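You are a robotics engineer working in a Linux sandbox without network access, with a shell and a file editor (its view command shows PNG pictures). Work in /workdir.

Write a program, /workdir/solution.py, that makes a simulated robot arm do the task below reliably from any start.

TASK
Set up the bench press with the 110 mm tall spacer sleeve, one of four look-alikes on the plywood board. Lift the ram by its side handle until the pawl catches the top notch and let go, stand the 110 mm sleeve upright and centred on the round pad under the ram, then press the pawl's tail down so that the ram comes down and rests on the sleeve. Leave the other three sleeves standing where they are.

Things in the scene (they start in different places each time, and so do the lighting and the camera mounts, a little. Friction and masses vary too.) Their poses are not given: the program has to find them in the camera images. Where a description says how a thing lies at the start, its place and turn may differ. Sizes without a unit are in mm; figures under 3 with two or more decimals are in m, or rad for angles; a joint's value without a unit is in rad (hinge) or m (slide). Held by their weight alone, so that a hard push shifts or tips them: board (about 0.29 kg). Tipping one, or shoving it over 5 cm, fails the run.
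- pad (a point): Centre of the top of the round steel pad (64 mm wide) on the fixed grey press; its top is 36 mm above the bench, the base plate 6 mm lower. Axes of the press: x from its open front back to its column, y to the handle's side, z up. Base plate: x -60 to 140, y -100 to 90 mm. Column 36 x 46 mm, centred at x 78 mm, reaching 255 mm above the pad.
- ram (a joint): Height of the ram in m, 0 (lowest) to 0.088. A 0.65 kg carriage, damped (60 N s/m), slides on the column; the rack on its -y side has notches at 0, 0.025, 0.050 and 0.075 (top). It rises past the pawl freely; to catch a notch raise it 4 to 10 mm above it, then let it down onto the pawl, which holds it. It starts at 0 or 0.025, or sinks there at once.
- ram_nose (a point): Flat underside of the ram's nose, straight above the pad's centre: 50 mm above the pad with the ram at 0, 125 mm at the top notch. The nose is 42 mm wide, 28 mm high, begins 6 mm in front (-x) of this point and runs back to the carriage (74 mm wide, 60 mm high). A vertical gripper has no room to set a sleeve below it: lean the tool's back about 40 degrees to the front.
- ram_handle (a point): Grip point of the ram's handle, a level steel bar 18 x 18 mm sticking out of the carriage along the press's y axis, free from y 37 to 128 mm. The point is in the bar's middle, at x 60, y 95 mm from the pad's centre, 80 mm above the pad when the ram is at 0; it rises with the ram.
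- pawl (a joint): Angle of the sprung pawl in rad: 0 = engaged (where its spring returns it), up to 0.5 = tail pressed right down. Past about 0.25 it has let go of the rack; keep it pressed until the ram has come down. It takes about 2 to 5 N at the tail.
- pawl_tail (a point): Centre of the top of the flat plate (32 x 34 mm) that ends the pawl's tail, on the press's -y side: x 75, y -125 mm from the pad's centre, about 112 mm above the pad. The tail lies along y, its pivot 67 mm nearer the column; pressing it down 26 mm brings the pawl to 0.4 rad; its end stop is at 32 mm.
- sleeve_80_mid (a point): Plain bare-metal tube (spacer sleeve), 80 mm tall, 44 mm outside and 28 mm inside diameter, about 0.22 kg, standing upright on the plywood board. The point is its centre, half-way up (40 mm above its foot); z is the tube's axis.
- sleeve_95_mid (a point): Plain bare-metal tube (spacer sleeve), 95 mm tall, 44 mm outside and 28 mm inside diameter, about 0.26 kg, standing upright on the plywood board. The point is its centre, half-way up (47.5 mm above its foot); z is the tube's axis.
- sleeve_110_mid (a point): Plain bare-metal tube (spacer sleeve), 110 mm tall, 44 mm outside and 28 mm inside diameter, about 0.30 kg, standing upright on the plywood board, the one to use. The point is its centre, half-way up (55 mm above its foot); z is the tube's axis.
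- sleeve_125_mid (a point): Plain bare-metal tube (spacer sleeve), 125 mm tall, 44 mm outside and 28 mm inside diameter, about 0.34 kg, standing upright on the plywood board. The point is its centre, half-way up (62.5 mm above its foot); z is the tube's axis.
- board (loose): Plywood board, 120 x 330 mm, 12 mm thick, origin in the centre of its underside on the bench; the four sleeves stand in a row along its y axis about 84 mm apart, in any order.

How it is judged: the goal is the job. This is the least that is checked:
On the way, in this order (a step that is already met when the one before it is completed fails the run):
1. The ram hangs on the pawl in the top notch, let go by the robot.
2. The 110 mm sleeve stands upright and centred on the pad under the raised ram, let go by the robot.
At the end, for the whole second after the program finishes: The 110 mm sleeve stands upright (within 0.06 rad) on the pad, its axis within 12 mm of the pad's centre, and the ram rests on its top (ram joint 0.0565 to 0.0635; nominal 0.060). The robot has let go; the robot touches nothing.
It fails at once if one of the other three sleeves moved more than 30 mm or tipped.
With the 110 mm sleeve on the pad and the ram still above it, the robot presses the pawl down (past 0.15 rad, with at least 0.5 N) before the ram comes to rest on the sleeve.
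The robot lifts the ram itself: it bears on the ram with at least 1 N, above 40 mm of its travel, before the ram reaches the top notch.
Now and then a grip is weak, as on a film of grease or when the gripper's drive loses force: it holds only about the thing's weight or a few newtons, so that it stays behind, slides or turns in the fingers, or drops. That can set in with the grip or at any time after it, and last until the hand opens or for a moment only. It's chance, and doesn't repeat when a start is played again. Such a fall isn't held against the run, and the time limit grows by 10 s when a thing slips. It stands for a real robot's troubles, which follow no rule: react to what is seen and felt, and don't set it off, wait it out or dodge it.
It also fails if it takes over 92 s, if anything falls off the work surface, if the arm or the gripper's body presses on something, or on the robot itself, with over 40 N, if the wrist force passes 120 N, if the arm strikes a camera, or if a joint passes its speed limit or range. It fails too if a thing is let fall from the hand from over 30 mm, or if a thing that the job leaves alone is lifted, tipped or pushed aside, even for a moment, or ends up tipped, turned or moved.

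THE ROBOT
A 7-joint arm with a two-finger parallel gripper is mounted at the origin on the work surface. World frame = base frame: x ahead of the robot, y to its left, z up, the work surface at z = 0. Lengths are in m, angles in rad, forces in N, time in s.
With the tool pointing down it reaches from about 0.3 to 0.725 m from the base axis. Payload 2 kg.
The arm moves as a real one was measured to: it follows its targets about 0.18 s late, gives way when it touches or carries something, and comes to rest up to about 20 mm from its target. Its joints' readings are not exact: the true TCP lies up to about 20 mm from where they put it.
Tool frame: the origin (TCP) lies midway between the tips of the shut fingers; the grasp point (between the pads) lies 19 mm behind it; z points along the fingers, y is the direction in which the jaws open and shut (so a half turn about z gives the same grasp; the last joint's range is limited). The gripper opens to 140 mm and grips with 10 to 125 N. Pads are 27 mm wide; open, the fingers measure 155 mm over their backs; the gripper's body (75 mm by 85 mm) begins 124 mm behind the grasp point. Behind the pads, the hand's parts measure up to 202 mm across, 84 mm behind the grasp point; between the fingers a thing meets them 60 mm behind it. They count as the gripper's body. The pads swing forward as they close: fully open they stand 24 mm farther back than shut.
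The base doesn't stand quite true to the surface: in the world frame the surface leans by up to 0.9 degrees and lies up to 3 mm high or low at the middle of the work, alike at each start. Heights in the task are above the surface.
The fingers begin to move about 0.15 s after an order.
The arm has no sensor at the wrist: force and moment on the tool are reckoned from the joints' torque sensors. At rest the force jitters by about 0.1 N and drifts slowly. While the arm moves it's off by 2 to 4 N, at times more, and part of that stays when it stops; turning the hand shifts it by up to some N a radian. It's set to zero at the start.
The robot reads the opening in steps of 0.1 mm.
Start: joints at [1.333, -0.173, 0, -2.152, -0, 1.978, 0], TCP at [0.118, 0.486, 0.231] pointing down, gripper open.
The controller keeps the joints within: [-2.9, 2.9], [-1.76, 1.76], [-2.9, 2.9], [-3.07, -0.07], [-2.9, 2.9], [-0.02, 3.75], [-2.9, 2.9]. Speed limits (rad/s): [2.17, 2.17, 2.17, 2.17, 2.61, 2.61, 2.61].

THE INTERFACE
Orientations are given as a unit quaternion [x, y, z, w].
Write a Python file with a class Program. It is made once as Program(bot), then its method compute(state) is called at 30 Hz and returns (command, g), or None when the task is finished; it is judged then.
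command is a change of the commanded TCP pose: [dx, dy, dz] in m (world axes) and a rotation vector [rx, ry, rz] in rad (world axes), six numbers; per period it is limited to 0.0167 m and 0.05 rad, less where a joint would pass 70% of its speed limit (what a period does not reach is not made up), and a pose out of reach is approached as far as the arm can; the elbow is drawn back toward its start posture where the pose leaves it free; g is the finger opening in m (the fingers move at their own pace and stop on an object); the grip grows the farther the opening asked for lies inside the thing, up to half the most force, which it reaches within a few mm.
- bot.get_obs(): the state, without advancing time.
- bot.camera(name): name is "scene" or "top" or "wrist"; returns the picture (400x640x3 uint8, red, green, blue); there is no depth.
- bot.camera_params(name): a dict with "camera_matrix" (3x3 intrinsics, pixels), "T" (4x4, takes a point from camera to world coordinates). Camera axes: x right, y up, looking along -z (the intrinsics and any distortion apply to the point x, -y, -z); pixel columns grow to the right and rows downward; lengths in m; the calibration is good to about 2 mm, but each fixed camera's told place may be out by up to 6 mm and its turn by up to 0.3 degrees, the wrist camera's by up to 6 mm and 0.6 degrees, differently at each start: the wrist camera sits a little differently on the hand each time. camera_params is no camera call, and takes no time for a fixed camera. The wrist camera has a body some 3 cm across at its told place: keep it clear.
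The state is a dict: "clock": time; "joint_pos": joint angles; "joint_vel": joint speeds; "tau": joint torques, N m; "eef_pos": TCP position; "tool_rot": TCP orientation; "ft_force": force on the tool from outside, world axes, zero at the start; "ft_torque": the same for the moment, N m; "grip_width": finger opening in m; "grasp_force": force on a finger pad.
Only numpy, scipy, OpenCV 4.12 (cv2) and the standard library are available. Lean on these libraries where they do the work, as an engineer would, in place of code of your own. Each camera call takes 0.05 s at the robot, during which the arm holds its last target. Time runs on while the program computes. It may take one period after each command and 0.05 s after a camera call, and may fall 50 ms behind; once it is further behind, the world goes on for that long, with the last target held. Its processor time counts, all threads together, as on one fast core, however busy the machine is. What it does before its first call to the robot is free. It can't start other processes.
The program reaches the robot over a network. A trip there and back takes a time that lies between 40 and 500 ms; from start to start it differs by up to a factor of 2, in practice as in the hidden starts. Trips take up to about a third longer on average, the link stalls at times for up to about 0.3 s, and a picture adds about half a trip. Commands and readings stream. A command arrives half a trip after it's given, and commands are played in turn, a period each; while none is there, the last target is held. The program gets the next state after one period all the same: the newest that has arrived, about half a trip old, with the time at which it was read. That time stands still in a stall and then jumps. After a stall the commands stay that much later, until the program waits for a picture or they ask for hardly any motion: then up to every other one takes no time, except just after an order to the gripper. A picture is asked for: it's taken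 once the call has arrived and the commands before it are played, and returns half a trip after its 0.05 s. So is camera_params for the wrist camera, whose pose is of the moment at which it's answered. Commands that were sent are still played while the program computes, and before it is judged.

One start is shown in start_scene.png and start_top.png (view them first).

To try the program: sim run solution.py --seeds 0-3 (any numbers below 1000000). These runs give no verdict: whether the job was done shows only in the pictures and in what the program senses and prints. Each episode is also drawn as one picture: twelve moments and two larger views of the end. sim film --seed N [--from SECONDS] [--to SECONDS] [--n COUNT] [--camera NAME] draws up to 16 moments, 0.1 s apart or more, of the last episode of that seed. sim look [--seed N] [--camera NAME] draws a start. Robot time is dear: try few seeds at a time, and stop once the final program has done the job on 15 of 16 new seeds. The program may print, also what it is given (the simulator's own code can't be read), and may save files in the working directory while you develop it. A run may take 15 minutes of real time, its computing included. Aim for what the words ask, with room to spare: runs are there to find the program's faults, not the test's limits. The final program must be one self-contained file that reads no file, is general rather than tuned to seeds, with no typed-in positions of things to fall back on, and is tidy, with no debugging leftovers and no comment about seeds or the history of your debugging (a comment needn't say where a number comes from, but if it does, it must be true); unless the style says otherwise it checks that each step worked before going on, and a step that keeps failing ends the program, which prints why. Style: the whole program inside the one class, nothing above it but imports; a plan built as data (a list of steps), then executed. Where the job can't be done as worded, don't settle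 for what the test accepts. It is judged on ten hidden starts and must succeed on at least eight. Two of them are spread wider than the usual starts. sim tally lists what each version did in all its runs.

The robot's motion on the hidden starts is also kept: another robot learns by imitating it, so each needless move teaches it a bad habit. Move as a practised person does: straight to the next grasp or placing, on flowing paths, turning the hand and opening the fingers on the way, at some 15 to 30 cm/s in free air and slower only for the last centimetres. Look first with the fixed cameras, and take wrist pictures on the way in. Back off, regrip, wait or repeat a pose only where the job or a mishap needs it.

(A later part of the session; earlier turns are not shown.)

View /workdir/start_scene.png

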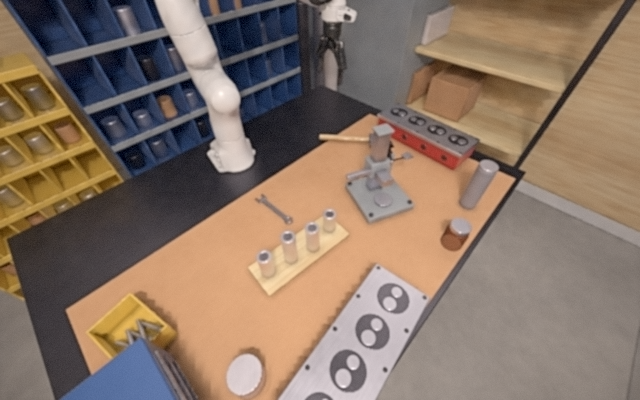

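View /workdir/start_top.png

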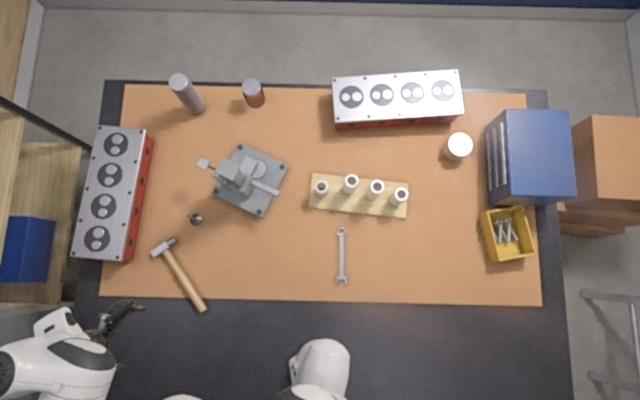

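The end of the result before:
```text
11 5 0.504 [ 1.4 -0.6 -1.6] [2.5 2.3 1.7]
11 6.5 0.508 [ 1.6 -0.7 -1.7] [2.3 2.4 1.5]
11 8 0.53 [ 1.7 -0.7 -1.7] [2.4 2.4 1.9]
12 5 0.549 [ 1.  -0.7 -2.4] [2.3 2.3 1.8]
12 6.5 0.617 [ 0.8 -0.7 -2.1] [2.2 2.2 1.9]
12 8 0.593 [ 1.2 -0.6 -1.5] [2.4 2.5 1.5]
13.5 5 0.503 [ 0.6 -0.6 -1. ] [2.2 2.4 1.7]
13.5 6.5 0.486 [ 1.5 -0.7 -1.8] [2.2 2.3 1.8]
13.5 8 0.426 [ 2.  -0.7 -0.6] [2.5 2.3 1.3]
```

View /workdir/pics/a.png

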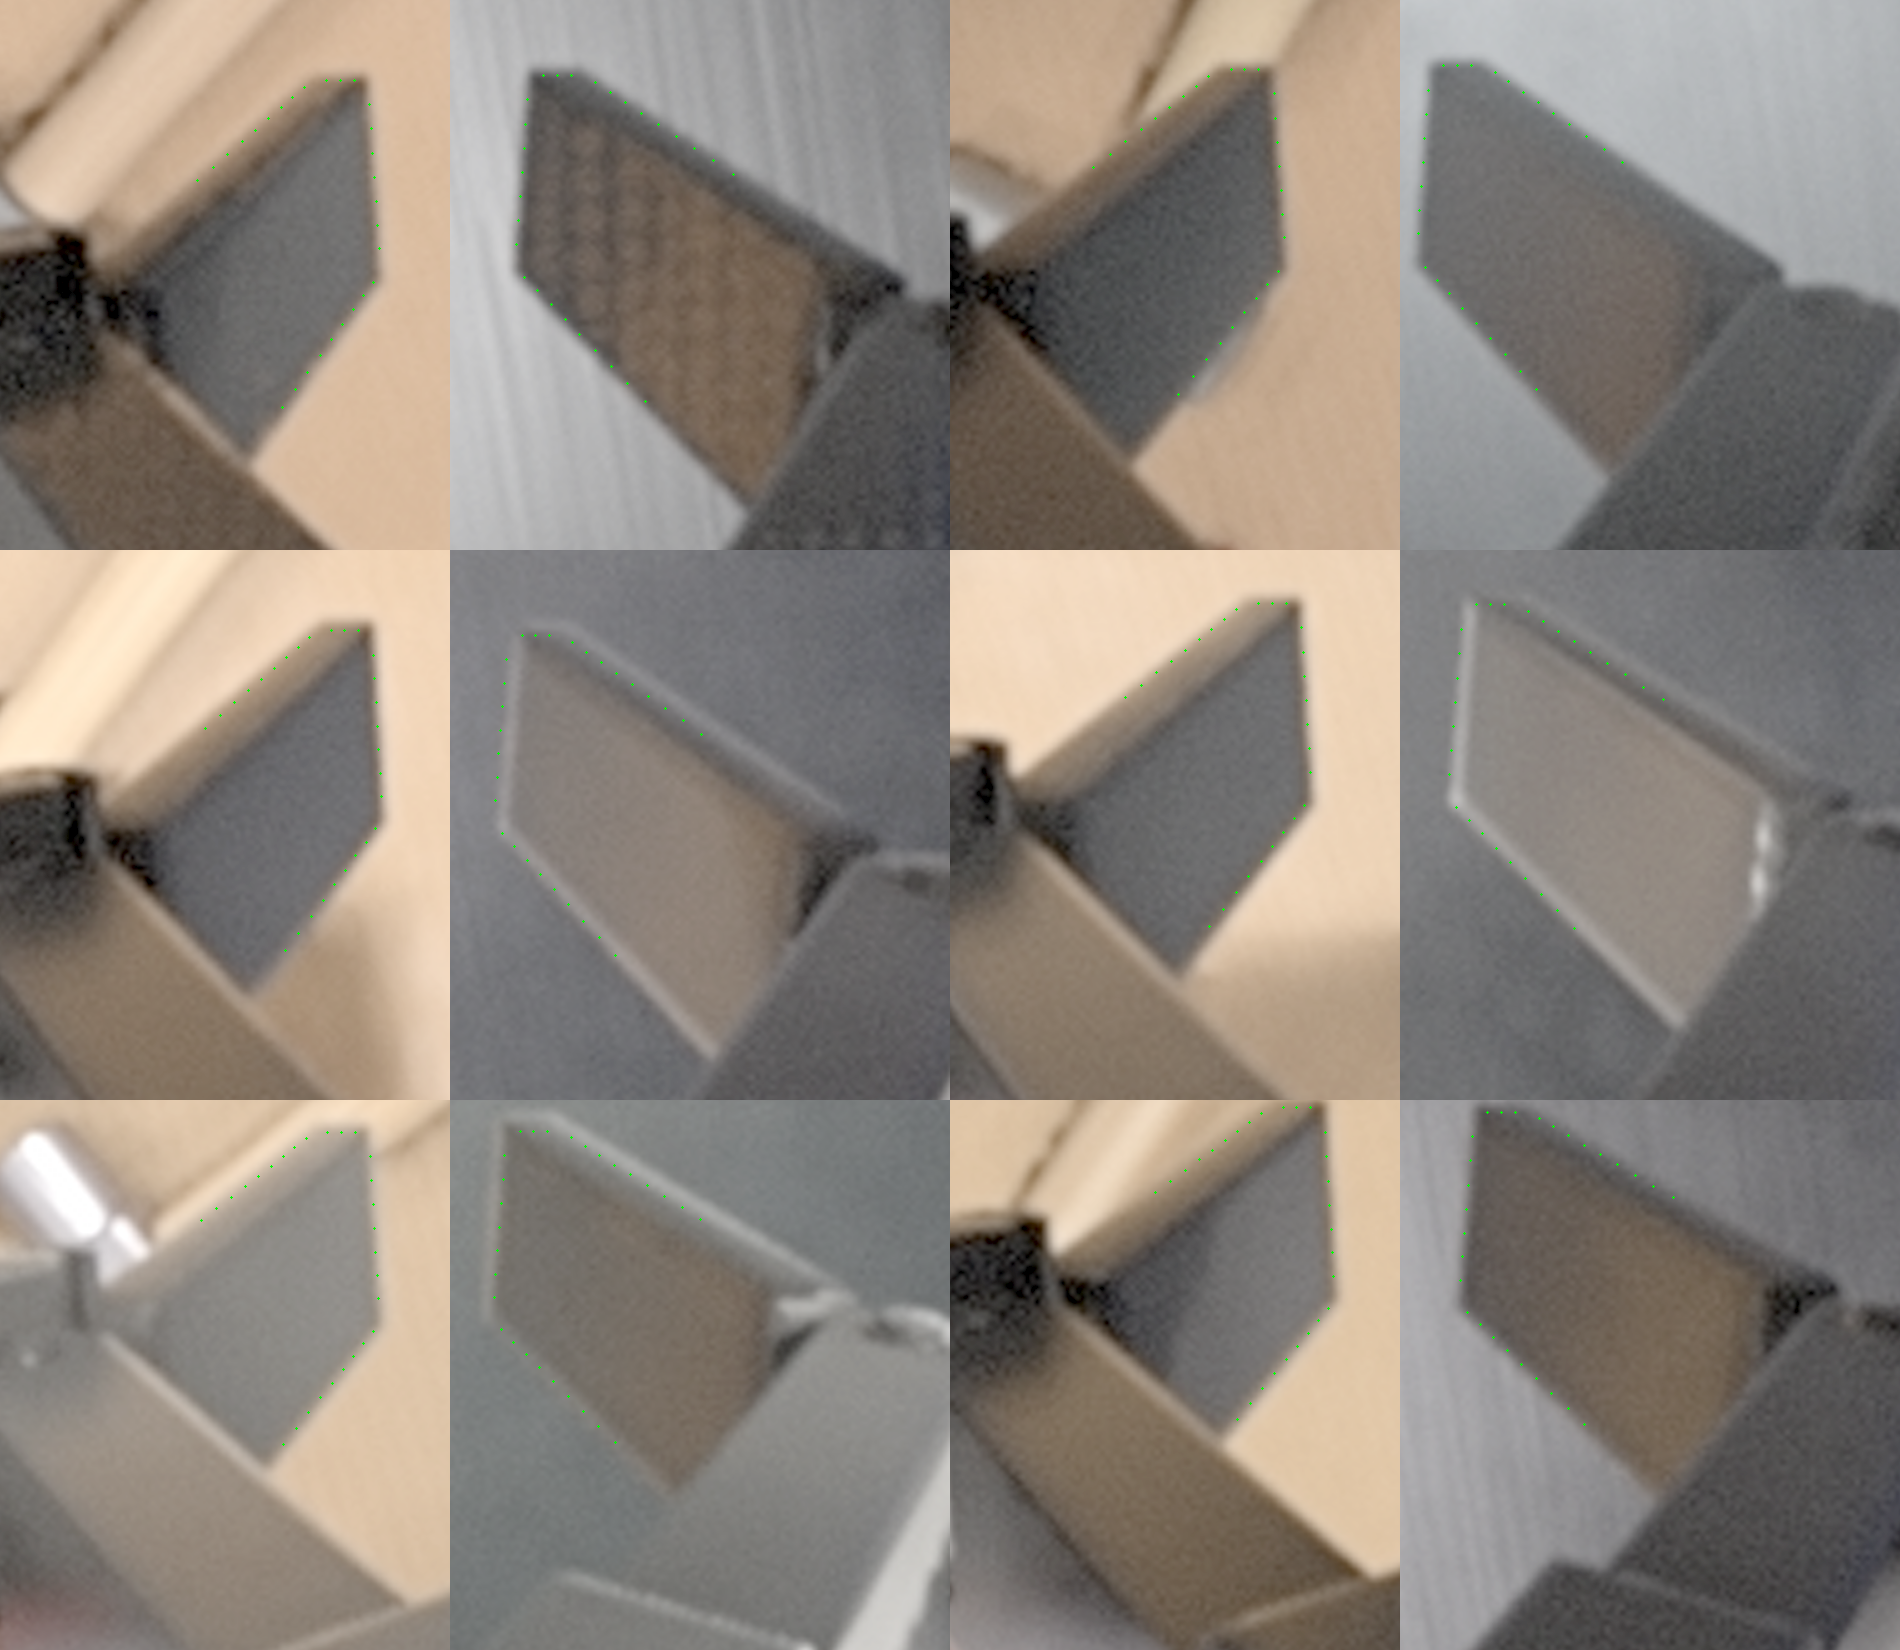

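```bash
cd /workdir; cat > solution.py <<'E'
import itertools

import cv2
import numpy as np
from scipy import ndimage
from scipy.optimize import least_squares
from scipy.spatial.transform import Rotation


class Program:
    """Sets up the bench press: raise the ram, stand the 110 mm sleeve under it, trip the pawl.

    The fixed cameras find the press and tell the sleeves apart. Before each contact a wrist
    picture is fitted with a wire model, which takes out the error of the arm's readings.

    A hand pose is (x, y, z, heading, lean): the TCP, the direction of the tool's x axis about
    the vertical, and how far the tool's back leans toward that direction. The jaws stay level.
    """

    DT = 1 / 30
    TRIES = 4
    SEARCH_AREA = (0.2, -0.65, 0.9, 0.6)    # x and y limits of the part of the bench looked at

    # Sleeves (m). A sleeve is located by the centre of its top.
    HEIGHTS = (0.080, 0.095, 0.110, 0.125)
    WANTED = 2
    LENGTH = HEIGHTS[WANTED]
    RADIUS, BORE = 0.022, 0.014
    PITCH = 0.084
    BOARD_TOP = 0.012
    GRIP_BELOW_TOP = 0.038

    # Press, in its own frame. Parts: x, y and z spans in mm, and whether it rides with the ram.
    PAD_TOP, PAD_RADIUS = 0.036, 0.032
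    NOTCHES = (0.0, 0.025, 0.050, 0.075)
    RAM_ON_SLEEVE = 0.060
    HANDLE = np.array([0.060, 0.095, 0.080])
    BAR = 0.018
    TAIL = np.array([0.075, -0.125, 0.112])
    BOLTS = tuple(itertools.product((-46, 126), (-86, 76)))
    PARTS = {
        "base": ((-60, 140), (-100, 90), (-36, -6), False),
        "column": ((60, 96), (-23, 23), (-6, 255), False),
        "cap": ((56, 104), (-29, 29), (247, 255), False),
        "nose": ((-6, 46), (-21, 21), (50, 78), True),
        "carriage": ((46, 108), (-37, 37), (50, 110), True),
        "handle": ((51, 69), (37, 128), (71, 89), True),
        "tail": ((59, 91), (-142, -108), (108, 112), False),
    }
    RACK = ((68, 82), (-52, -30), (100, 190), True)

    # Arm: modified Denavit-Hartenberg rows (a, d, alpha) up to the TCP, and joint ranges.
    LINKS = ((0, 0.333, 0), (0, 0, -90), (0, 0.316, 90), (0.0825, 0, 90),
             (-0.0825, 0.384, -90), (0, 0, 90), (0.088, 0.351, 90))
    JOINT_MIN = np.array([-2.9, -1.76, -2.9, -3.07, -2.9, -0.02, -2.9])
    JOINT_MAX = np.array([2.9, 1.76, 2.9, -0.07, 2.9, 3.75, 2.9])
    ARM_LAG = 0.2
    GRASP_DEPTH = 0.019
    WIDE, AROUND_BAR, AROUND_SLEEVE = 0.140, 0.055, 0.068      # finger openings
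    FAST, CARRY, NEAR, FINE = 0.28, 0.20, 0.12, 0.05           # speeds, m/s
    TURN_RATE = 1.1                                            # rad/s

    # Expected errors of a pose before it is fitted to a picture: shift (m), then turn (rad).
    ON_BENCH = (0.01, 0.01, 0.001, 0.003, 0.003, 0.05)
    FROM_AFAR = (0.01, 0.01, 0.01, 0.012, 0.012, 0.02)
    SEEN_BEFORE = (0.002, 0.002, 0.002, 0.004, 0.004, 0.004)

    def __init__(self, bot):
        self.bot = bot
        # Each step checks its own result and returns what went wrong, if anything.
        # The last entry names the step to go on from in that case.
        self.plan = [
            ("survey the bench", self.survey, "survey the bench"),
            ("sight the handle", self.sight_handle, "sight the handle"),
            ("grip the handle", self.grip_handle, "sight the handle"),
            ("hang the ram on the top notch", self.hang_ram, "grip the handle"),
            ("sight the sleeve", self.sight_sleeve, "sight the sleeve"),
            ("grip the sleeve", self.grip_sleeve, "sight the sleeve"),
            ("carry the sleeve to the press", self.carry_sleeve, "sight the sleeve"),
            ("stand the sleeve on the pad", self.stand_sleeve, "sight the sleeve"),
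            ("sight the pawl", self.sight_pawl, "sight the pawl"),
            ("trip the pawl", self.trip_pawl, "trip the pawl"),
        ]
        self.commands = self.execute()
        self.state = None
        self.goal = None            # hand pose wanted now
        self.sent = []              # TCP frames commanded so far, one per period
        self.trim = np.zeros(6)     # added to the goal to make up for friction and sag
        self.trim_axes = np.ones(6)
        self.trim_clock = -1.0
        self.opening = self.WIDE
        self.trips = []
        self.mount = None           # wrist camera in the tool frame
        self.mount_fitted = False
        self.press = None           # frame of the press
        self.ram = None
        self.sleeves = None
        self.sleeve_moved = False
        self.held = None            # top of the gripped sleeve in the tool frame
        self.pick = self.place_turn = self.route = None
        self.stroke = 0.024

    def compute(self, state):
        self.state = state
        return next(self.commands, None)

    def execute(self):
        hand = self.measured()
        self.goal = np.r_[hand[:3, 3], np.arctan2(hand[1, 0], hand[0, 0]), 0.0]
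        self.sent = [hand]
        names = [name for name, _, _ in self.plan]
        failures = dict.fromkeys(names, 0)
        index = 0
        while index < len(self.plan):
            name, step, fallback = self.plan[index]
            fault = yield from step()
            if fault is None:
                index += 1
                continue
            failures[name] += 1
            print(f"Could not {name}: {fault}.")
            if failures[name] == self.TRIES:
                print(f"Giving up after {self.TRIES} tries.")
                return
            index = names.index(fallback)
        print("Done: the ram rests on the 110 mm sleeve.")

    # ------------------------------------------------------------------ steps

    def survey(self):
        yield self.command()
        top, scene = self.picture("top"), self.picture("scene")
        self.sleeves = self.find_sleeves(top, scene)
        if self.sleeves is None:
            return "no row of four sleeves in the pictures"
        rough = self.find_press(top, scene)
        self.press, _, _ = self.fit_press(top, rough, self.NOTCHES[:2], 0.015, 0, self.ON_BENCH)
        _, self.ram, match = self.fit_press(scene, self.press, self.NOTCHES[:2], 0.02, 0, self.ON_BENCH)
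        if match < 0.25:
            return "no press in the pictures"

    def sight_handle(self):
        look = self.handle_pose() + [0, 0, 0.115, 0, 0]
        look[:3] += self.press[:3, 1] * 0.015
        path = [(look, self.FAST)]
        if self.on_press(self.goal[:3])[1] < 0:
            behind_column = np.r_[self.at_press([0.215, 0.0, 0.22]), look[3:]]
            behind_column[3] = 0.3 * self.goal[3] + 0.7 * look[3]
            path.insert(0, (behind_column, self.FAST))
        self.opening = self.WIDE
        yield from self.move(path)
        view = yield from self.wrist_picture()
        press, ram, match = self.fit_press(view, self.press, self.NOTCHES, 0.035, 0.025, self.FROM_AFAR)
        if match < 0.25:
            return "the wrist picture does not match the press"
        self.press, self.ram = press, ram

    def grip_handle(self):
        grip = self.handle_pose()
        self.opening = self.AROUND_BAR
        path = [(grip, 0.08)]
        if self.goal[2] > grip[2] + 0.06:
            path.insert(0, (grip + [0, 0, 0.04, 0, 0], self.CARRY))
        yield from self.move(path)
        yield from self.settle(0.003)
        if not (yield from self.close_on(self.BAR)):
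            yield from self.let_go(self.AROUND_BAR)
            return "the fingers did not close on the bar"

    def hang_ram(self):
        notch = self.goal.copy()
        notch[:3] = self.state["eef_pos"] + self.press[:3, 2] * (self.NOTCHES[-1] - self.ram)
        self.trim_axes = np.array([0, 0, 1, 0, 0, 0])
        lost = self.lost_grip(self.BAR)
        above = notch + [0, 0, 0.008, 0, 0]
        if (yield from self.move([(above - [0, 0, 0.015, 0, 0], self.NEAR), (above, self.FINE)], lost)):
            yield from self.wait_for(lambda: self.state["eef_pos"][2] > above[2] - 0.002, 1.5)
            self.trim_axes = np.zeros(6)
            yield from self.move([(notch - [0, 0, 0.003, 0, 0], self.FINE)])
        yield from self.let_go(0.09)
        view = yield from self.wrist_picture()
        self.press, self.ram, _ = self.fit_press(view, self.press, self.NOTCHES, 0.006, 0, self.SEEN_BEFORE)
        if self.ram != self.NOTCHES[-1]:
            return f"the handle slipped, the ram is at {1000 * self.ram:.0f} mm"

    def sight_sleeve(self):
        path = self.way_out()
        if not self.choose_grasp():
            yield self.command()
            return "no grasp is within reach and clear of the other things"
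        self.opening = self.AROUND_SLEEVE
        yield from self.move(path + [(self.backed_off(self.pick, 0.115), self.FAST)])
        view = yield from self.wrist_picture()
        if not self.fit_sleeves(view):
            return "the sleeve is not standing where it was expected"
        self.pick = self.holding(self.sleeves[self.WANTED], *self.pick[3:])

    def grip_sleeve(self):
        yield from self.move([(self.backed_off(self.pick, 0.06), self.NEAR), (self.pick, 0.07)])
        yield from self.settle(0.003)
        if not (yield from self.close_on(2 * self.RADIUS)):
            yield from self.let_go(self.AROUND_SLEEVE)
            return "the fingers did not close on the sleeve"
        self.held = self.transform(np.linalg.inv(self.measured()), self.sleeves[self.WANTED]) * [1, 0, 1]

    def carry_sleeve(self):
        self.sleeve_moved = True
        lift, *rest = self.route
        lift[:2] = self.goal[:2]
        path = [(lift, self.NEAR)] + [(pose, self.CARRY) for pose in rest]
        if not (yield from self.move(path, self.lost_grip(2 * self.RADIUS))):
            return "the sleeve slipped out of the fingers"
        view = yield from self.wrist_picture()
        hand = self.measured()
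        top, match = self.fit_ring(view, self.transform(hand, self.held), 0.015, 0.016)
        self.held = self.transform(np.linalg.inv(hand), top)
        press, _, match = self.fit_press(view, self.press, [self.ram], 0.035, 0.025, self.FROM_AFAR, top)
        self.press = press

    def stand_sleeve(self):
        def over_pad(out, up):
            top = self.at_press(np.r_[self.doorway(out), self.LENGTH + up])
            return np.r_[top - self.frames(self.goal)[:3, :3] @ self.held, self.goal[3:]]

        yield from self.move([(over_pad(0.05, 0.007), self.FINE), (over_pad(0, 0.007), self.FINE)])
        yield from self.settle(0.002)
        self.trim_axes = np.array([1, 1, 0, 0, 0, 0])
        yield from self.move([(over_pad(0, -0.004), 0.03)])
        yield from self.settle(0.002, 0.3)
        yield from self.let_go(self.AROUND_SLEEVE)
        view = yield from self.wrist_picture()
        wanted = self.at_press([0, 0, self.LENGTH])
        self.press, _, _ = self.fit_press(view, self.press, [self.ram], 0.006, 0, self.SEEN_BEFORE, wanted)
        top, match = self.fit_ring(view, self.at_press([0, 0, self.LENGTH]), 0.015, 0)
        self.sleeves[self.WANTED] = top

    def sight_pawl(self):
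        look = self.pawl_pose(0.05)
        path = [(look, self.FAST)]
        if self.goal[4] != 0:
            clear = self.backed_off(self.goal, 0.085)
            yield from self.move([(clear, self.NEAR), (self.round_column(look), self.FAST), (look, self.FAST)],
                                 self.shut_when_clear(clear))
        else:
            yield from self.move(path)
        view = yield from self.wrist_picture()
        press, _, match = self.fit_press(view, self.press, [self.ram], 0.03, 0.025, self.FROM_AFAR)
        if match < 0.2:
            return "the wrist picture does not match the press"
        self.press = press

    def trip_pawl(self):
        down = self.pawl_pose(-self.stroke)
        yield from self.move([(self.pawl_pose(0.01), self.NEAR), (down, self.FINE)])
        yield from self.wait_for(lambda: self.state["eef_pos"][2] < down[2] + 0.002, 1.5)
        yield from self.hold(0.2)
        yield from self.move([(self.pawl_pose(0.05), self.NEAR)])
        view = yield from self.wrist_picture()
        heights = self.NOTCHES + (self.RAM_ON_SLEEVE,)
        self.press, self.ram, _ = self.fit_press(view, self.press, heights, 0.006, 0, self.SEEN_BEFORE)
        if self.ram != self.RAM_ON_SLEEVE:
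            self.stroke = min(self.stroke + 0.004, 0.032)
            return f"the ram is at {1000 * self.ram:.0f} mm"

    # ------------------------------------------------------------------ poses and routes

    def at_press(self, point):
        return self.transform(self.press, np.asarray(point, float))

    def on_press(self, point):
        return self.transform(np.linalg.inv(self.press), point)

    def press_heading(self, turn):
        """Heading of the press's x axis plus turn, in the range the last joint can serve."""
        heading = np.arctan2(self.press[1, 0], self.press[0, 0]) + turn
        azimuth = np.arctan2(self.press[1, 3], self.press[0, 3])
        return azimuth + (heading - azimuth + np.pi) % (2 * np.pi) - np.pi

    def handle_pose(self):
        return np.r_[self.at_press(self.HANDLE + [0, 0, self.ram - 0.028]), self.press_heading(-np.pi / 2), 0]

    def pawl_pose(self, height):
        heading = min((self.press_heading(turn) for turn in (0, np.pi)), key=lambda h: abs(h - self.goal[3]))
        return np.r_[self.at_press(self.TAIL + [0, 0, height]), heading, 0]

    def round_column(self, look):
        return np.r_[self.at_press([-0.05, -0.10, 0.175]), 0.3 * self.goal[3:] + 0.7 * look[3:]]

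    def shut_when_clear(self, clear):
        def watch():
            if self.goal[2] > clear[2]:
                self.opening = 0.0
            return False
        return watch

    def holding(self, top, heading, lean):
        """Hand pose that grips an upright sleeve whose top is at top."""
        return self.backed_off(np.r_[top - [0, 0, self.GRIP_BELOW_TOP], heading, lean], -self.GRASP_DEPTH)

    def backed_off(self, pose, distance):
        return np.r_[pose[:3] - distance * self.frames(pose)[:3, 2], pose[3:]]

    @staticmethod
    def doorway(distance):
        """The sleeve enters under the ram from the front, a little from the handle's side."""
        return distance * np.array([-np.cos(0.6), np.sin(0.6)])

    def way_out(self):
        """Waypoints that take the open fingers off the handle or the sleeve."""
        if self.goal[4] == 0:
            return [(np.r_[self.goal[:3] + self.press[:3, :3] @ [0, 0.05, 0.05], self.goal[3:]], self.CARRY)]
        return []

    def choose_grasp(self):
        """Picks the grasp, the hand's turn at the press and the route from one to the other."""
        top = self.sleeves[self.WANTED]
        azimuth = np.arctan2(top[1], top[0])
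        leans = np.radians([40, 35, 30, -30, -35, -40])
        picks = np.array([self.holding(top, azimuth + turn, lean)
                          for lean in leans for turn in np.radians(np.arange(-140, 141, 10))])
        looks = np.array([self.backed_off(pose, 0.115) for pose in picks])
        room = np.minimum(self.clearance(picks, self.AROUND_SLEEVE),
                          self.clearance(0.6 * picks + 0.4 * looks, self.AROUND_SLEEVE))
        pick_cost = (np.maximum(self.strain(picks), self.strain(looks))
                     + (np.maximum(0.02 - room, 0) / 0.007) ** 2 + 0.3 * np.abs(picks[:, 3] - self.goal[3]))

        turns = np.radians([10, 20, 30, 40])
        door = self.at_press(np.r_[self.doorway(0.08), self.LENGTH + 0.022])
        doors = np.array([self.holding(door, self.press_heading(np.pi * (lean > 0) - turn), lean)
                          for lean in leans for turn in turns])
        door_cost = self.strain(doors) + np.tile(turns, len(leans)) + 5 * (0.7 - np.abs(doors[:, 4]))

        cost = pick_cost[:, None] + door_cost + 0.3 * np.abs(picks[:, 3:4] - doors[:, 3])
        cost[(picks[:, 4:] != doors[:, 4]) | (room[:, None] < 0.003)] = np.inf
        for i, j in zip(*np.unravel_index(np.argsort(cost, axis=None)[:5], cost.shape)):
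            self.pick, self.route = picks[i], self.choose_route(picks[i], doors[j])
            if np.isfinite(cost[i, j]) and self.route is not None:
                return True
        return False

    def choose_route(self, pick, door):
        """The lowest and shortest clear way for the gripped sleeve to the front of the press."""
        routes = []
        outward = np.array([np.cos(pick[3]), np.sin(pick[3]), 0, 0, 0])
        for rise, out, swing in itertools.product((0, 0.055, 0.085, 0.105), (0, 0.075, -0.075), (0, 0.05, 0.1)):
            level = door[2] + rise
            lift = np.r_[pick[:2], pick[2] + 0.02 if out else level, pick[3:]]
            leave = np.r_[pick[:2], level, pick[3:]] + out * outward
            arrive = np.r_[door[:2], level, door[3:]]
            middle = (leave + arrive) / 2 + swing * np.sign(out) * outward
            route = np.array([pick, lift, leave, middle, arrive, door])
            length = np.linalg.norm(np.diff(route[:, :3], axis=0), axis=1).sum()
            if out or not swing:
                routes.append((length + 2 * rise, route))
        routes = [route for _, route in sorted(routes, key=lambda entry: entry[0])]
        along = np.r_[1:2:0.25, 2:4:0.1, 4:5:0.34]
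        poses = np.array([[np.interp(along, range(6), column) for column in route.T] for route in routes])
        poses = poses.transpose(0, 2, 1)
        strain = self.strain(poses[:, ::3].reshape(-1, 5)).reshape(len(routes), -1).max(axis=1)
        margin = np.interp(along, [1, 2], [0, 0.018])
        for route, samples, hard in zip(routes, poses, strain):
            if hard < 4 and np.all(self.clearance(samples, 2 * self.RADIUS, carrying=True) > margin):
                return list(route[1:])
        return None

    def clearance(self, poses, opening, carrying=False):
        """Least distance from the hand, and the sleeve it carries, to the press and other sleeves."""
        blend = np.array([[(a * b * c) for a in (u, 1 - u) for b in (v, 1 - v) for c in (w, 1 - w)]
                          for u in (0, 1) for v in np.linspace(0, 1, 6) for w in (0, 1)])
        hull = np.vstack([blend @ part for part in self.hand_parts(opening)]).astype(np.float32)
        frames = self.frames(poses).astype(np.float32)
        points = hull @ frames[:, :3, :3].transpose(0, 2, 1) + frames[:, None, :3, 3]
        if carrying:
            grasp = frames[:, :3, 3] - self.GRASP_DEPTH * frames[:, :3, 2]
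            tube = np.vstack([self.circle([0, 0, self.GRIP_BELOW_TOP - drop], self.RADIUS, 10)[:, :3]
                              for drop in np.linspace(0, self.LENGTH, 5)])
            points = np.concatenate([points, grasp[:, None] + tube], axis=1)
        gaps = [np.maximum(np.linalg.norm(points[..., :2] - top[:2], axis=-1) - self.RADIUS, points[..., 2] - top[2])
                for top in np.delete(self.sleeves, self.WANTED, axis=0)]
        local = self.on_press(points)
        for box in self.boxes([*self.PARTS.values(), self.RACK], self.ram):
            gaps.append(np.max([np.abs(local[..., k] - box[k].mean()) - np.ptp(box[k]) / 2 for k in range(3)], axis=0))
        return np.min(gaps, axis=(0, 2))

    def strain(self, poses):
        """How awkward each pose is for the arm: 0 if comfortable, infinite if out of reach."""
        goals = self.frames(poses)
        azimuth = np.arctan2(poses[:, 1], poses[:, 0])
        q = np.tile([0, 0.3, 0, -1.9, 0, 2.2, 0], (len(poses), 1))
        q[:, 0], q[:, 6] = azimuth, azimuth - poses[:, 3]
        used = [0, 1, 3, 4, 5, 6]       # the controller draws the third joint back to zero
        for _ in range(14):
            links = self.link_frames(q)
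            tool = links[:, -1]
            turn = Rotation.from_matrix(goals[:, :3, :3] @ tool[:, :3, :3].transpose(0, 2, 1)).as_rotvec()
            error = np.c_[goals[:, :3, 3] - tool[:, :3, 3], turn]
            axes = links[:, used, :3, 2]
            rows = np.dstack([np.cross(axes, tool[:, None, :3, 3] - links[:, used, :3, 3]), axes])
            step = np.linalg.solve(rows @ rows.transpose(0, 2, 1) + 1e-3 * np.eye(6), rows @ error[..., None])
            q[:, used] += np.clip(step[..., 0], -0.3, 0.3)
        slack = np.minimum(q - self.JOINT_MIN, self.JOINT_MAX - q).min(axis=1)
        stretch = q[:, 3] + 1.2         # the arm is straight with the fourth joint near -0.47
        strain = (np.maximum(0.45 - slack, 0) / 0.17) ** 2 + (np.maximum(stretch, 0) / 0.22) ** 2
        return np.where(np.linalg.norm(error, axis=1) < 0.003, strain, np.inf)

    # ------------------------------------------------------------------ motion

    def timed(self, path):
        """One pose per period from the goal through the (pose, speed) waypoints, corners rounded."""
        poses = np.array([self.goal] + [pose for pose, _ in path])
        legs = np.diff(poses, axis=0)
        durations = np.maximum(np.linalg.norm(legs[:, :3], axis=1) / [speed for _, speed in path],
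                               np.linalg.norm(legs[:, 3:], axis=1) / self.TURN_RATE)
        times = np.r_[0, np.cumsum(durations + 1e-6)]
        window = np.hanning(15 if times[-1] > 1 else 11)
        lead = (len(window) - 2) * self.DT
        clock = np.arange(-lead, times[-1] + lead + self.DT, self.DT)
        return np.array([np.convolve(np.interp(clock, times, column), window / window.sum(), "valid")
                         for column in poses.T]).T

    def move(self, path, stop=lambda: False):
        """Follows the waypoints; returns False if stop() cut the move short."""
        for pose in self.timed(path):
            if stop():
                return False
            self.goal = pose
            yield self.command()
        self.goal = path[-1][0].copy()
        return True

    def hold(self, seconds):
        for _ in range(round(seconds / self.DT)):
            yield self.command()

    def wait_for(self, condition, seconds):
        for _ in range(round(seconds / self.DT)):
            if condition():
                return True
            yield self.command()
        return False

    def settle(self, tolerance, seconds=1.2):
        def there():
            return np.linalg.norm(self.state["eef_pos"] - self.goal[:3]) < tolerance
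        yield from self.wait_for(there, seconds + self.delay())

    def close_on(self, size):
        self.opening = size - 0.012
        self.trim_axes = np.zeros(6)
        yield from self.wait_for(lambda: self.state["grasp_force"] > 15 and self.state["grip_width"] < size + 0.003,
                                 0.6 + self.delay())
        self.trim_axes = np.ones(6)
        return abs(self.state["grip_width"] - size) < 0.004

    def let_go(self, opening):
        self.opening = opening
        self.trim_axes = np.zeros(6)
        yield from self.hold(0.2)
        self.trim_axes = np.ones(6)

    def lost_grip(self, size):
        return lambda: self.state["grip_width"] < size - 0.005

    def delay(self):
        """Time from giving a command until the state shows it carried out."""
        return self.ARM_LAG + (np.median(self.trips) if self.trips else 0.0)

    def command(self):
        self.update_trim()
        frame = self.frames(self.goal)
        frame[:3, 3] += self.trim[:3]
        frame[:3, :3] = Rotation.from_rotvec(self.trim[3:]).as_matrix() @ frame[:3, :3]
        change = self.difference(frame, self.sent[-1])
        self.sent.append(frame)
        return change, self.opening

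    def update_trim(self):
        """Learns how far the arm stays from the command that it should be showing by now."""
        if self.state["clock"] <= self.trim_clock:
            return
        self.trim_clock = self.state["clock"]
        now = len(self.sent) - 1 - round(self.delay() / self.DT)
        before, due, after = (self.sent[max(now + k, 0)] for k in (-5, 0, 5))
        velocity = self.difference(after, before) / (10 * self.DT)
        error = self.difference(due, self.measured()) - self.trim
        for part, slow in ((slice(0, 3), 0.03), (slice(3, 6), 0.05)):
            # Along the motion, a late state cannot be told from an offset.
            v = velocity[part]
            error[part] -= v * (v @ error[part]) / (v @ v + slow ** 2)
        pace = np.linalg.norm(velocity[:3]) + 0.3 * np.linalg.norm(velocity[3:])
        self.trim += 0.12 / (1 + (pace / 0.12) ** 2) * self.trim_axes * error
        self.trim = np.clip(self.trim, *np.outer([-1, 1], [0.025] * 3 + [0.05] * 3))

    # ------------------------------------------------------------------ geometry

    @staticmethod
    def frame(rotation, position):
        frame = np.eye(4)
        frame[:3, :3], frame[:3, 3] = rotation, position
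        return frame

    @staticmethod
    def frames(poses):
        frames = np.zeros(poses.shape[:-1] + (4, 4))
        frames[..., :3, :3] = Rotation.from_euler("ZY", poses[..., 3:]).as_matrix() * [1, -1, -1]
        frames[..., :3, 3], frames[..., 3, 3] = poses[..., :3], 1
        return frames

    @staticmethod
    def transform(frame, points):
        return points @ frame[:3, :3].T + frame[:3, 3]

    @staticmethod
    def difference(a, b):
        return np.r_[a[:3, 3] - b[:3, 3], Rotation.from_matrix(a[:3, :3] @ b[:3, :3].T).as_rotvec()]

    def measured(self):
        return self.frame(Rotation.from_quat(self.state["tool_rot"]).as_matrix(), self.state["eef_pos"])

    def link_frames(self, q):
        frames = [np.eye(4)]
        for (a, d, alpha), angle in zip(self.LINKS, q.T):
            joint = np.tile(self.frame(np.eye(3), [0, 0, d]), (len(q), 1, 1))
            joint[:, 0, 0] = joint[:, 1, 1] = np.cos(angle)
            joint[:, 1, 0], joint[:, 0, 1] = np.sin(angle), -np.sin(angle)
            link = self.frame(Rotation.from_rotvec([np.radians(alpha), 0, 0]).as_matrix(), [a, 0, 0])
            frames.append(frames[-1] @ link @ joint)
        return np.stack(frames[1:], axis=1)

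    @staticmethod
    def hand_parts(opening):
        """The eight corners of each convex part of the hand, in the tool frame."""
        s = 500 * opening
        back = 25 * (opening / 0.14) ** 2
        finger = [      # half width, then a (y inside, y outside, z) at either end; mm
            (13.5, (s, s + 7.5, -back), (s, s + 9, -65 - back)),
            (13.5, (s + 3, s + 31, -66 - back), (s + 3, s + 33, -88 - back)),
            (18.0, (s + 3, s + 16, -70 - back), (5, 21, -165)),
            (13.5, (s + 20, s + 33, -76 - back), (48, 64, -165)),
        ]
        parts = [[(x, side * y, z) for x in (-half, half) for *ys, z in ends for y in ys]
                 for side in (-1, 1) for half, *ends in finger]
        parts.append([(side * x, y, z) for side in (-1, 1) for x, z in ((17, -143), (37.5, -195)) for y in (-43, 43)])
        return np.array(parts) / 1000

    @staticmethod
    def boxes(parts, ram):
        boxes = np.array([part[:3] for part in parts]) / 1000
        boxes[[part[3] for part in parts], 2] += ram
        return boxes

    # ------------------------------------------------------------------ wire models
    # A wire model is an array of rows: a point on an edge, and the edge's direction there.

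    @staticmethod
    def circle(centre, radius, count):
        angle = np.linspace(0, 2 * np.pi, count, endpoint=False)
        cos, sin, zero = np.cos(angle), np.sin(angle), np.zeros(count)
        return np.c_[centre + radius * np.c_[cos, sin, zero], -sin, cos, zero]

    def ring_edges(self, top):
        return np.vstack([self.circle(top, self.RADIUS, 36), self.circle(top, self.BORE, 28)])

    def press_edges(self, ram):
        rows = [self.circle([0, 0, 0], self.PAD_RADIUS, 30)]
        rows += [self.circle(np.array([x, y, -1]) / 1000, 0.0075, 10) for x, y in self.BOLTS]
        for name, box in zip(self.PARTS, self.boxes(self.PARTS.values(), ram)):
            spacing = 0.010 if name in ("base", "column") else 0.005
            for axis in range(3):
                spans = list(box)
                spans[axis] = np.linspace(*box[axis], int(np.ptp(box[axis]) / spacing) + 2)[1:-1]
                points = np.array(list(itertools.product(*spans))).reshape(-1, 3)
                rows.append(np.c_[points, np.tile(np.eye(3)[axis], (len(points), 1))])
        return np.vstack(rows)

    @staticmethod
    def fingertip_edges():
        """Outline of the wide open fingers' pads as the wrist camera sees them."""
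        half, inner, outer, tip = 0.012, 0.070, 0.077, -0.025
        rows = []
        for side in (-1, 1):
            rows += [(x, side * inner, tip, 1, 0, 0) for x in np.linspace(-half, half, 9)[1:-1]]
            rows += [(-half, side * y, tip, 0, 1, 0) for y in np.linspace(inner, outer, 5)[1:-1]]
            for z in tip - np.linspace(0.003, 0.035, 9):
                rows += [(half, side * inner, z, 0, 0, 1), (-half, side * outer, z, 0, 0, 1)]
        return np.array(rows)

    # ------------------------------------------------------------------ pictures

    def picture(self, name):
        asked = self.bot.get_obs()["clock"]
        image = self.bot.camera(name).astype(np.float32)
        self.state = self.bot.get_obs()
        self.trips.append((self.state["clock"] - asked - 0.05) / 1.5)
        self.sent += self.sent[-1:] * 30
        if name != "wrist":
            params = self.bot.camera_params(name)
            return self.view(image, params["camera_matrix"], params["T"])
        if self.mount is None:
            params = self.bot.camera_params(name)
            self.state = self.bot.get_obs()
            self.lens, self.mount = params["camera_matrix"], np.linalg.inv(self.measured()) @ params["T"]
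        return self.view(image, self.lens, self.mount)

    def wrist_picture(self):
        """Picture from the resting hand, with the fingers masked out."""
        axes, self.trim_axes = self.trim_axes, np.zeros(6)
        yield from self.hold(0.2)
        self.trim_axes = axes
        view = self.picture("wrist")
        if not self.mount_fitted and self.state["grip_width"] > self.WIDE - 0.001:
            tips = self.fingertip_edges()
            shift = self.search(view, tips, np.eye(4), 0.01, 0)
            shift, match = self.refine(view, tips, shift, (0.004,) * 3 + (0.005,) * 3)
            self.mount_fitted = match > 0.3
            if self.mount_fitted:
                view["eye"] = self.mount = np.linalg.inv(shift) @ self.mount
        for part in self.hand_parts(self.state["grip_width"]):
            cv2.fillConvexPoly(view["free"], cv2.convexHull(self.project(view, part).astype(np.int32)), 0)
        view["free"] = cv2.erode(view["free"], np.ones((5, 5), np.uint8), borderValue=0)
        view["eye"] = self.measured() @ self.mount
        return view

    @staticmethod
    def view(image, lens, eye):
        """Warmth (red against blue) sets bare metal off from wood and mat, in light or shade."""
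        red, green, blue = cv2.split(image)
        warmth = (red - blue) / (red + blue + 10)
        light = np.log((red + green + blue) / 3 + 15)
        smooth = [cv2.GaussianBlur(channel, (0, 0), 0.8) for channel in (light, 3 * warmth)]
        slopes = cv2.merge([cv2.Sobel(channel, -1, *order, scale=1 / 8)
                            for channel in smooth for order in ((1, 0), (0, 1))])
        return {"warmth": warmth, "light": light, "slopes": slopes, "lens": lens, "eye": eye,
                "free": np.ones(light.shape, np.uint8)}

    @staticmethod
    def projection(view):
        return view["lens"] @ np.diag([1, -1, -1]) @ np.linalg.inv(view["eye"])[:3]

    def project(self, view, points):
        rays = self.transform(self.projection(view), points)
        return rays[..., :2] / np.maximum(rays[..., 2:], 1e-3)

    @staticmethod
    def sample(image, pixels):
        grid = pixels.reshape(-1, pixels.shape[-2], 2).astype(np.float32)
        return cv2.remap(image, grid, None, cv2.INTER_LINEAR).reshape(pixels.shape[:-1] + image.shape[2:])

    def plan_view(self, view, channel, height, area, cell):
        """One channel of a picture laid out on the level plane at the given height."""
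        plane = np.array([[cell, 0, area[0]], [0, cell, area[1]], [0, 0, height], [0, 0, 1]])
        size = round((area[2] - area[0]) / cell), round((area[3] - area[1]) / cell)
        return cv2.warpPerspective(view[channel], self.projection(view) @ plane, size,
                                   flags=cv2.INTER_LINEAR | cv2.WARP_INVERSE_MAP, borderMode=cv2.BORDER_REPLICATE)

    # ------------------------------------------------------------------ finding things

    def ring_map(self, view, height, area, cell=0.002):
        """How much each place looks like a sleeve's top: a grey rim, brighter than its hole."""
        reach = round(0.032 / cell)
        r = np.hypot(*np.mgrid[-reach:reach + 1, -reach:reach + 1]) * cell
        hole, rim, around = (zone / zone.sum() for zone in
                             (r < 0.011, (r > 0.015) & (r < 0.021), (r > 0.025) & (r < 0.032)))
        grey = cv2.filter2D(self.plan_view(view, "warmth", height, area, cell), -1, around - rim)
        bright = cv2.filter2D(self.plan_view(view, "light", height, area, cell), -1, rim - hole)
        return np.sqrt(np.maximum(grey, 0) * np.maximum(bright, 0))

    def ring_spots(self, view, height, area, cell=0.002):
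        """The likeliest sleeve tops on the plane at the given height, and their scores."""
        rings = self.ring_map(view, height, area, cell)
        peaks = np.argwhere((rings == ndimage.maximum_filter(rings, 21)) & (rings > 0.03))
        peaks = peaks[np.argsort(-rings[tuple(peaks.T)])[:10]]
        return np.c_[area[:2] + peaks[:, ::-1] * cell, np.full(len(peaks), height)], rings[tuple(peaks.T)]

    def find_sleeves(self, top, scene, cell=0.002):
        """Tops of the four sleeves from short to tall; their heights come from the two views."""
        levels = self.BOARD_TOP + np.array(self.HEIGHTS)
        spots, scores = self.ring_spots(top, levels.mean(), self.SEARCH_AREA)
        rows = []
        for four in map(list, itertools.combinations(range(len(spots)), 4)):
            spread = spots[four, :2] - spots[four, :2].mean(axis=0)
            along, across = np.linalg.svd(spread)[2] @ spread.T
            if np.abs(np.diff(np.sort(along)) - self.PITCH).max() < 0.03 and np.abs(across).max() < 0.03:
                rows.append(four)
        if not rows:
            return None
        row = spots[max(rows, key=lambda four: scores[four].sum())]

        eye = top["eye"][:3, 3]
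        rays = row - eye
        options = eye + rays[:, None] * ((levels - eye[2]) / rays[:, 2:])[..., None]    # sleeve, level, xyz
        area = np.r_[row[:, :2].min(axis=0) - 0.08, row[:, :2].max(axis=0) + 0.08]
        shifts = np.mgrid[-12:13, -12:13].reshape(2, -1).T      # the cameras disagree, alike for all four
        support = np.array([self.sample(self.ring_map(scene, level, area),
                                        (options[:, k, None, :2] - area[:2]) / cell + shifts)
                            for k, level in enumerate(levels)])
        order = max(itertools.permutations(range(4)), key=lambda o: support[range(4), o].sum(axis=0).max())
        return options[order, range(4)]

    def find_press(self, top, scene, cell=0.005):
        """Rough frame of the press: its grey base plate, turned so that its tall parts are grey too."""
        warmth = self.plan_view(top, "warmth", self.PAD_TOP - 0.006, self.SEARCH_AREA, cell)
        mat = np.percentile(warmth, 65)
        grey = np.clip(1 - warmth / mat, 0, 1).astype(np.float32)
        grid = np.mgrid[-36:37, -36:37][::-1].transpose(1, 2, 0) * cell
        plates = []
        for yaw in np.radians(np.arange(0, 90, 5)):
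            outside = np.abs(grid @ Rotation.from_euler("z", yaw).as_matrix()[:2, :2]).max(axis=-1) - 0.0975
            plate, border = outside < 0, (outside > 0.005) & (outside < 0.03)
            _, score, _, spot = cv2.minMaxLoc(cv2.filter2D(grey, -1, plate / plate.sum() - border / border.sum()))
            plates.append((score, yaw, spot))
        _, yaw, spot = max(plates)
        centre = np.r_[self.SEARCH_AREA[:2] + np.array(spot) * cell, self.PAD_TOP]
        turns = Rotation.from_euler("z", yaw + np.arange(4) * np.pi / 2).as_matrix()
        marks = np.array([self.TAIL, [0.078, 0, 0.255], self.HANDLE + [0, 0.025, 0.02]])

        def warmth_at_marks(frame):
            return sum(np.clip(self.sample(cv2.blur(view["warmth"], (3, 3)),
                                           self.project(view, self.transform(frame, marks))), 0, mat).sum()
                       for view in (top, scene))

        return min((self.frame(turn, centre - turn @ [0.04, -0.005, 0]) for turn in turns), key=warmth_at_marks)

    # ------------------------------------------------------------------ fitting wire models

    def fit_press(self, view, frame, rams, reach, depth, doubt, sleeve=None):
        """Best (frame, ram height, match) among the ram heights; a sleeve may hide part of the press."""
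        fits = []
        for ram in rams:
            edges, boxes = self.press_edges(ram), self.boxes([*self.PARTS.values(), self.RACK], ram)
            if sleeve is not None:
                extent = [[-self.RADIUS, self.RADIUS]] * 2 + [[-self.LENGTH, 0]]
                boxes = [*boxes, self.on_press(sleeve)[:, None] + extent]
            found = self.search(view, self.in_sight(view, edges, frame, boxes)[::2], frame, reach, depth)
            found, match = self.refine(view, self.in_sight(view, edges, found, boxes), found, doubt)
            fits.append((found, ram, match))
        return max(fits, key=lambda fit: fit[2])

    def fit_sleeves(self, view):
        edges = self.in_sight(view, np.vstack([self.ring_edges(top) for top in self.sleeves]), np.eye(4))
        shift = self.search(view, edges, np.eye(4), 0.035, 0.025)
        edges = self.in_sight(view, np.vstack([self.ring_edges(top) for top in self.sleeves]), shift)
        shift, _ = self.refine(view, edges, shift, self.FROM_AFAR)
        sleeves = self.transform(shift, self.sleeves)
        sleeves[self.WANTED], match = self.fit_ring(view, sleeves[self.WANTED], 0.005, 0)
        if match > 0.3:
            self.sleeves = sleeves
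        return match > 0.3

    def fit_ring(self, view, top, reach, depth):
        """Centre of a sleeve's top near top, and the match; with no depth its height is kept."""
        boxes = self.boxes([self.PARTS["nose"]], self.ram)
        edges = self.in_sight(view, self.ring_edges(self.on_press(top)), self.press, boxes)
        found = self.search(view, edges, self.press, reach, depth)
        found, match = self.refine(view, edges, found, (0.01, 0.01, 0.01 if depth else 0.001) + (0.005,) * 3)
        return self.transform(found, self.on_press(top)), match

    def in_sight(self, view, edges, frame, boxes=()):
        points = edges[:, :3]
        rays = self.transform(np.linalg.inv(frame), view["eye"][:3, 3]) - points + 1e-9
        seen = self.sample(view["free"], self.project(view, self.transform(frame, points))) > 0
        for box in boxes:
            crossings = (box + [3e-4, -3e-4] - points[..., None]) / rays[..., None]
            seen &= np.maximum(crossings.min(axis=2).max(axis=1), 0) > crossings.max(axis=2).min(axis=1)
        return edges[seen]

    def outline(self, view, edges, frame):
        """Pixels of the edges, and their normals in the picture."""
        pixels = self.project(view, self.transform(frame, edges[:, :3]))
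        along = self.project(view, self.transform(frame, edges[:, :3] + 1e-3 * edges[:, 3:])) - pixels
        normals = along[:, ::-1] * [1, -1] / (np.linalg.norm(along, axis=1, keepdims=True) + 1e-9)
        return pixels, normals.astype(np.float32)

    def contrast(self, view, pixels, normals):
        """Strength, from 0 to 1, of the picture's edges across the normals."""
        slopes = self.sample(view["slopes"], pixels)
        across = [slopes[..., k] * normals[:, 0] + slopes[..., k + 1] * normals[:, 1] for k in (0, 2)]
        strength = np.sqrt(across[0] ** 2 + across[1] ** 2)
        return strength / (strength + 0.04)

    def search(self, view, edges, frame, reach, depth):
        """Shifts the model across and along the line of sight to where it meets the most edges."""
        if len(edges) < 12:
            return frame
        points = self.transform(frame, edges[:, :3])
        sight = points.mean(axis=0) - view["eye"][:3, 3]
        distance = np.linalg.norm(sight)
        step = 2.5 * distance / view["lens"][0, 0]
        n, m = int(reach / step), int(depth / 0.008)
        grid = np.mgrid[-n:n + 1, -n:n + 1, -m:m + 1].reshape(3, -1).T * [step, step, 0.008]
        shifts = grid[np.hypot(grid[:, 0], grid[:, 1]) <= reach] @ [*view["eye"][:3, :2].T, sight / distance]
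        camera = self.projection(view)
        rays = np.float32(self.transform(camera, points)) + np.float32(shifts @ camera[:, :3].T)[:, None]
        score = self.contrast(view, rays[..., :2] / rays[..., 2:], self.outline(view, edges, frame)[1]).mean(axis=1)
        return self.frame(frame[:3, :3], frame[:3, 3] + shifts[score.argmax()])

    def refine(self, view, edges, frame, doubt):
        """Pulls the model onto the nearest edges; returns its frame and the match, from 0 to 1."""
        if len(edges) < 12:
            return frame, 0.0
        centre = self.transform(frame, edges[:, :3]).mean(axis=0)

        def moved(x):
            change = x * doubt
            turn = cv2.Rodrigues(change[3:])[0]
            return self.frame(turn, centre - turn @ centre + change[:3]) @ frame

        def residuals(x, targets, normals, weights, scale):
            pixels = self.project(view, self.transform(moved(x), edges[:, :3]))
            miss = ((pixels - targets) * normals).sum(axis=1) / scale
            return np.r_[weights * np.sign(miss) * np.sqrt(np.log1p(miss ** 2)), x]

        x = np.zeros(6)
        for width in (5, 4, 3, 2, 2):
            pixels, normals = self.outline(view, edges, moved(x))
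            offsets = np.linspace(-width, width, 8 * width + 1)[:, None]
            peaks = self.contrast(view, pixels + offsets[..., None] * normals, normals)
            peaks *= peaks == ndimage.maximum_filter1d(peaks, 3, axis=0, mode="constant", cval=1)
            best = (peaks * np.exp(-0.5 * (offsets / width) ** 2)).argmax(axis=0)
            strength = peaks[best, range(len(best))]
            x = least_squares(residuals, x, method="lm", max_nfev=30,
                              args=(pixels + offsets[best] * normals, normals, strength, 0.3 * width)).x
        return moved(x), float(np.mean(strength * np.exp(-0.5 * offsets[best, 0] ** 2)))
E
cat > dev/plan.py <<'E'
import sys,pickle,time,numpy as np
sys.path.insert(0,'.')
from solution import Program
np.set_printoptions(precision=3,suppress=True,linewidth=200)
class Bot:
    def __init__(s,d): s.d=d
    def get_obs(s): return s.d['state']
    def camera(s,n): return s.d[n]
    def camera_params(s,n): return s.d[n+'_p']
out={}
for s in range(24):
    d=pickle.load(open(f'data/s{s}.pkl','rb'));P=Program(Bot(d));P.compute(d['state']);t=time.time()
    P.compute(d['state']);t1=time.time()-t;ram=P.ram;out[s]=P.press,P.sleeves
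    P.ram=.075;P.goal=P.handle_pose();t=time.time();ok=P.choose_grasp();t=time.time()-t
    r=P.route
    print(s,ram,ok,'%.2f %.2f'%(t1,t),'r %.2f'%np.hypot(*P.sleeves[2,:2]),np.degrees(P.pick[3:]).round(),'room',P.clearance(P.pick[None],.068),'strain',P.strain(np.array([P.pick]+(r or []))).round(1),*((np.degrees(r[-1][3]).round(),'rise %.3f'%(r[2][2]-r[-1][2]),'out %.3f'%np.linalg.norm(r[1][:2]-r[0][:2])) if r else ()))
pickle.dump(out,open('data/rough.pk','wb'))
E
OMP_NUM_THREADS=1 python3 dev/plan.py
```

```text
Traceback (most recent call last):
  File "/workdir/dev/plan.py", line 14, in <module>
    P.ram=.075;P.goal=P.handle_pose();t=time.time();ok=P.choose_grasp();t=time.time()-t
                                                       ~~~~~~~~~~~~~~^^
  File "/workdir/solution.py", line 324, in choose_grasp
    pick_cost = (np.maximum(self.strain(picks), self.strain(looks))
                            ~~~~~~~~~~~^^^^^^^
  File "/workdir/solution.py", line 398, in strain
    rows = np.dstack([np.cross(axes, tool[:, None, :3, 3] - links[:, used, :3, 3]), axes])
                                     ~~~~~~~~~~~~~~~~~~~~~^~~~~~~~~~~~~~~~~~~~~~~
ValueError: operands could not be broadcast together with shapes (174,1,3) (6,174,3)
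```

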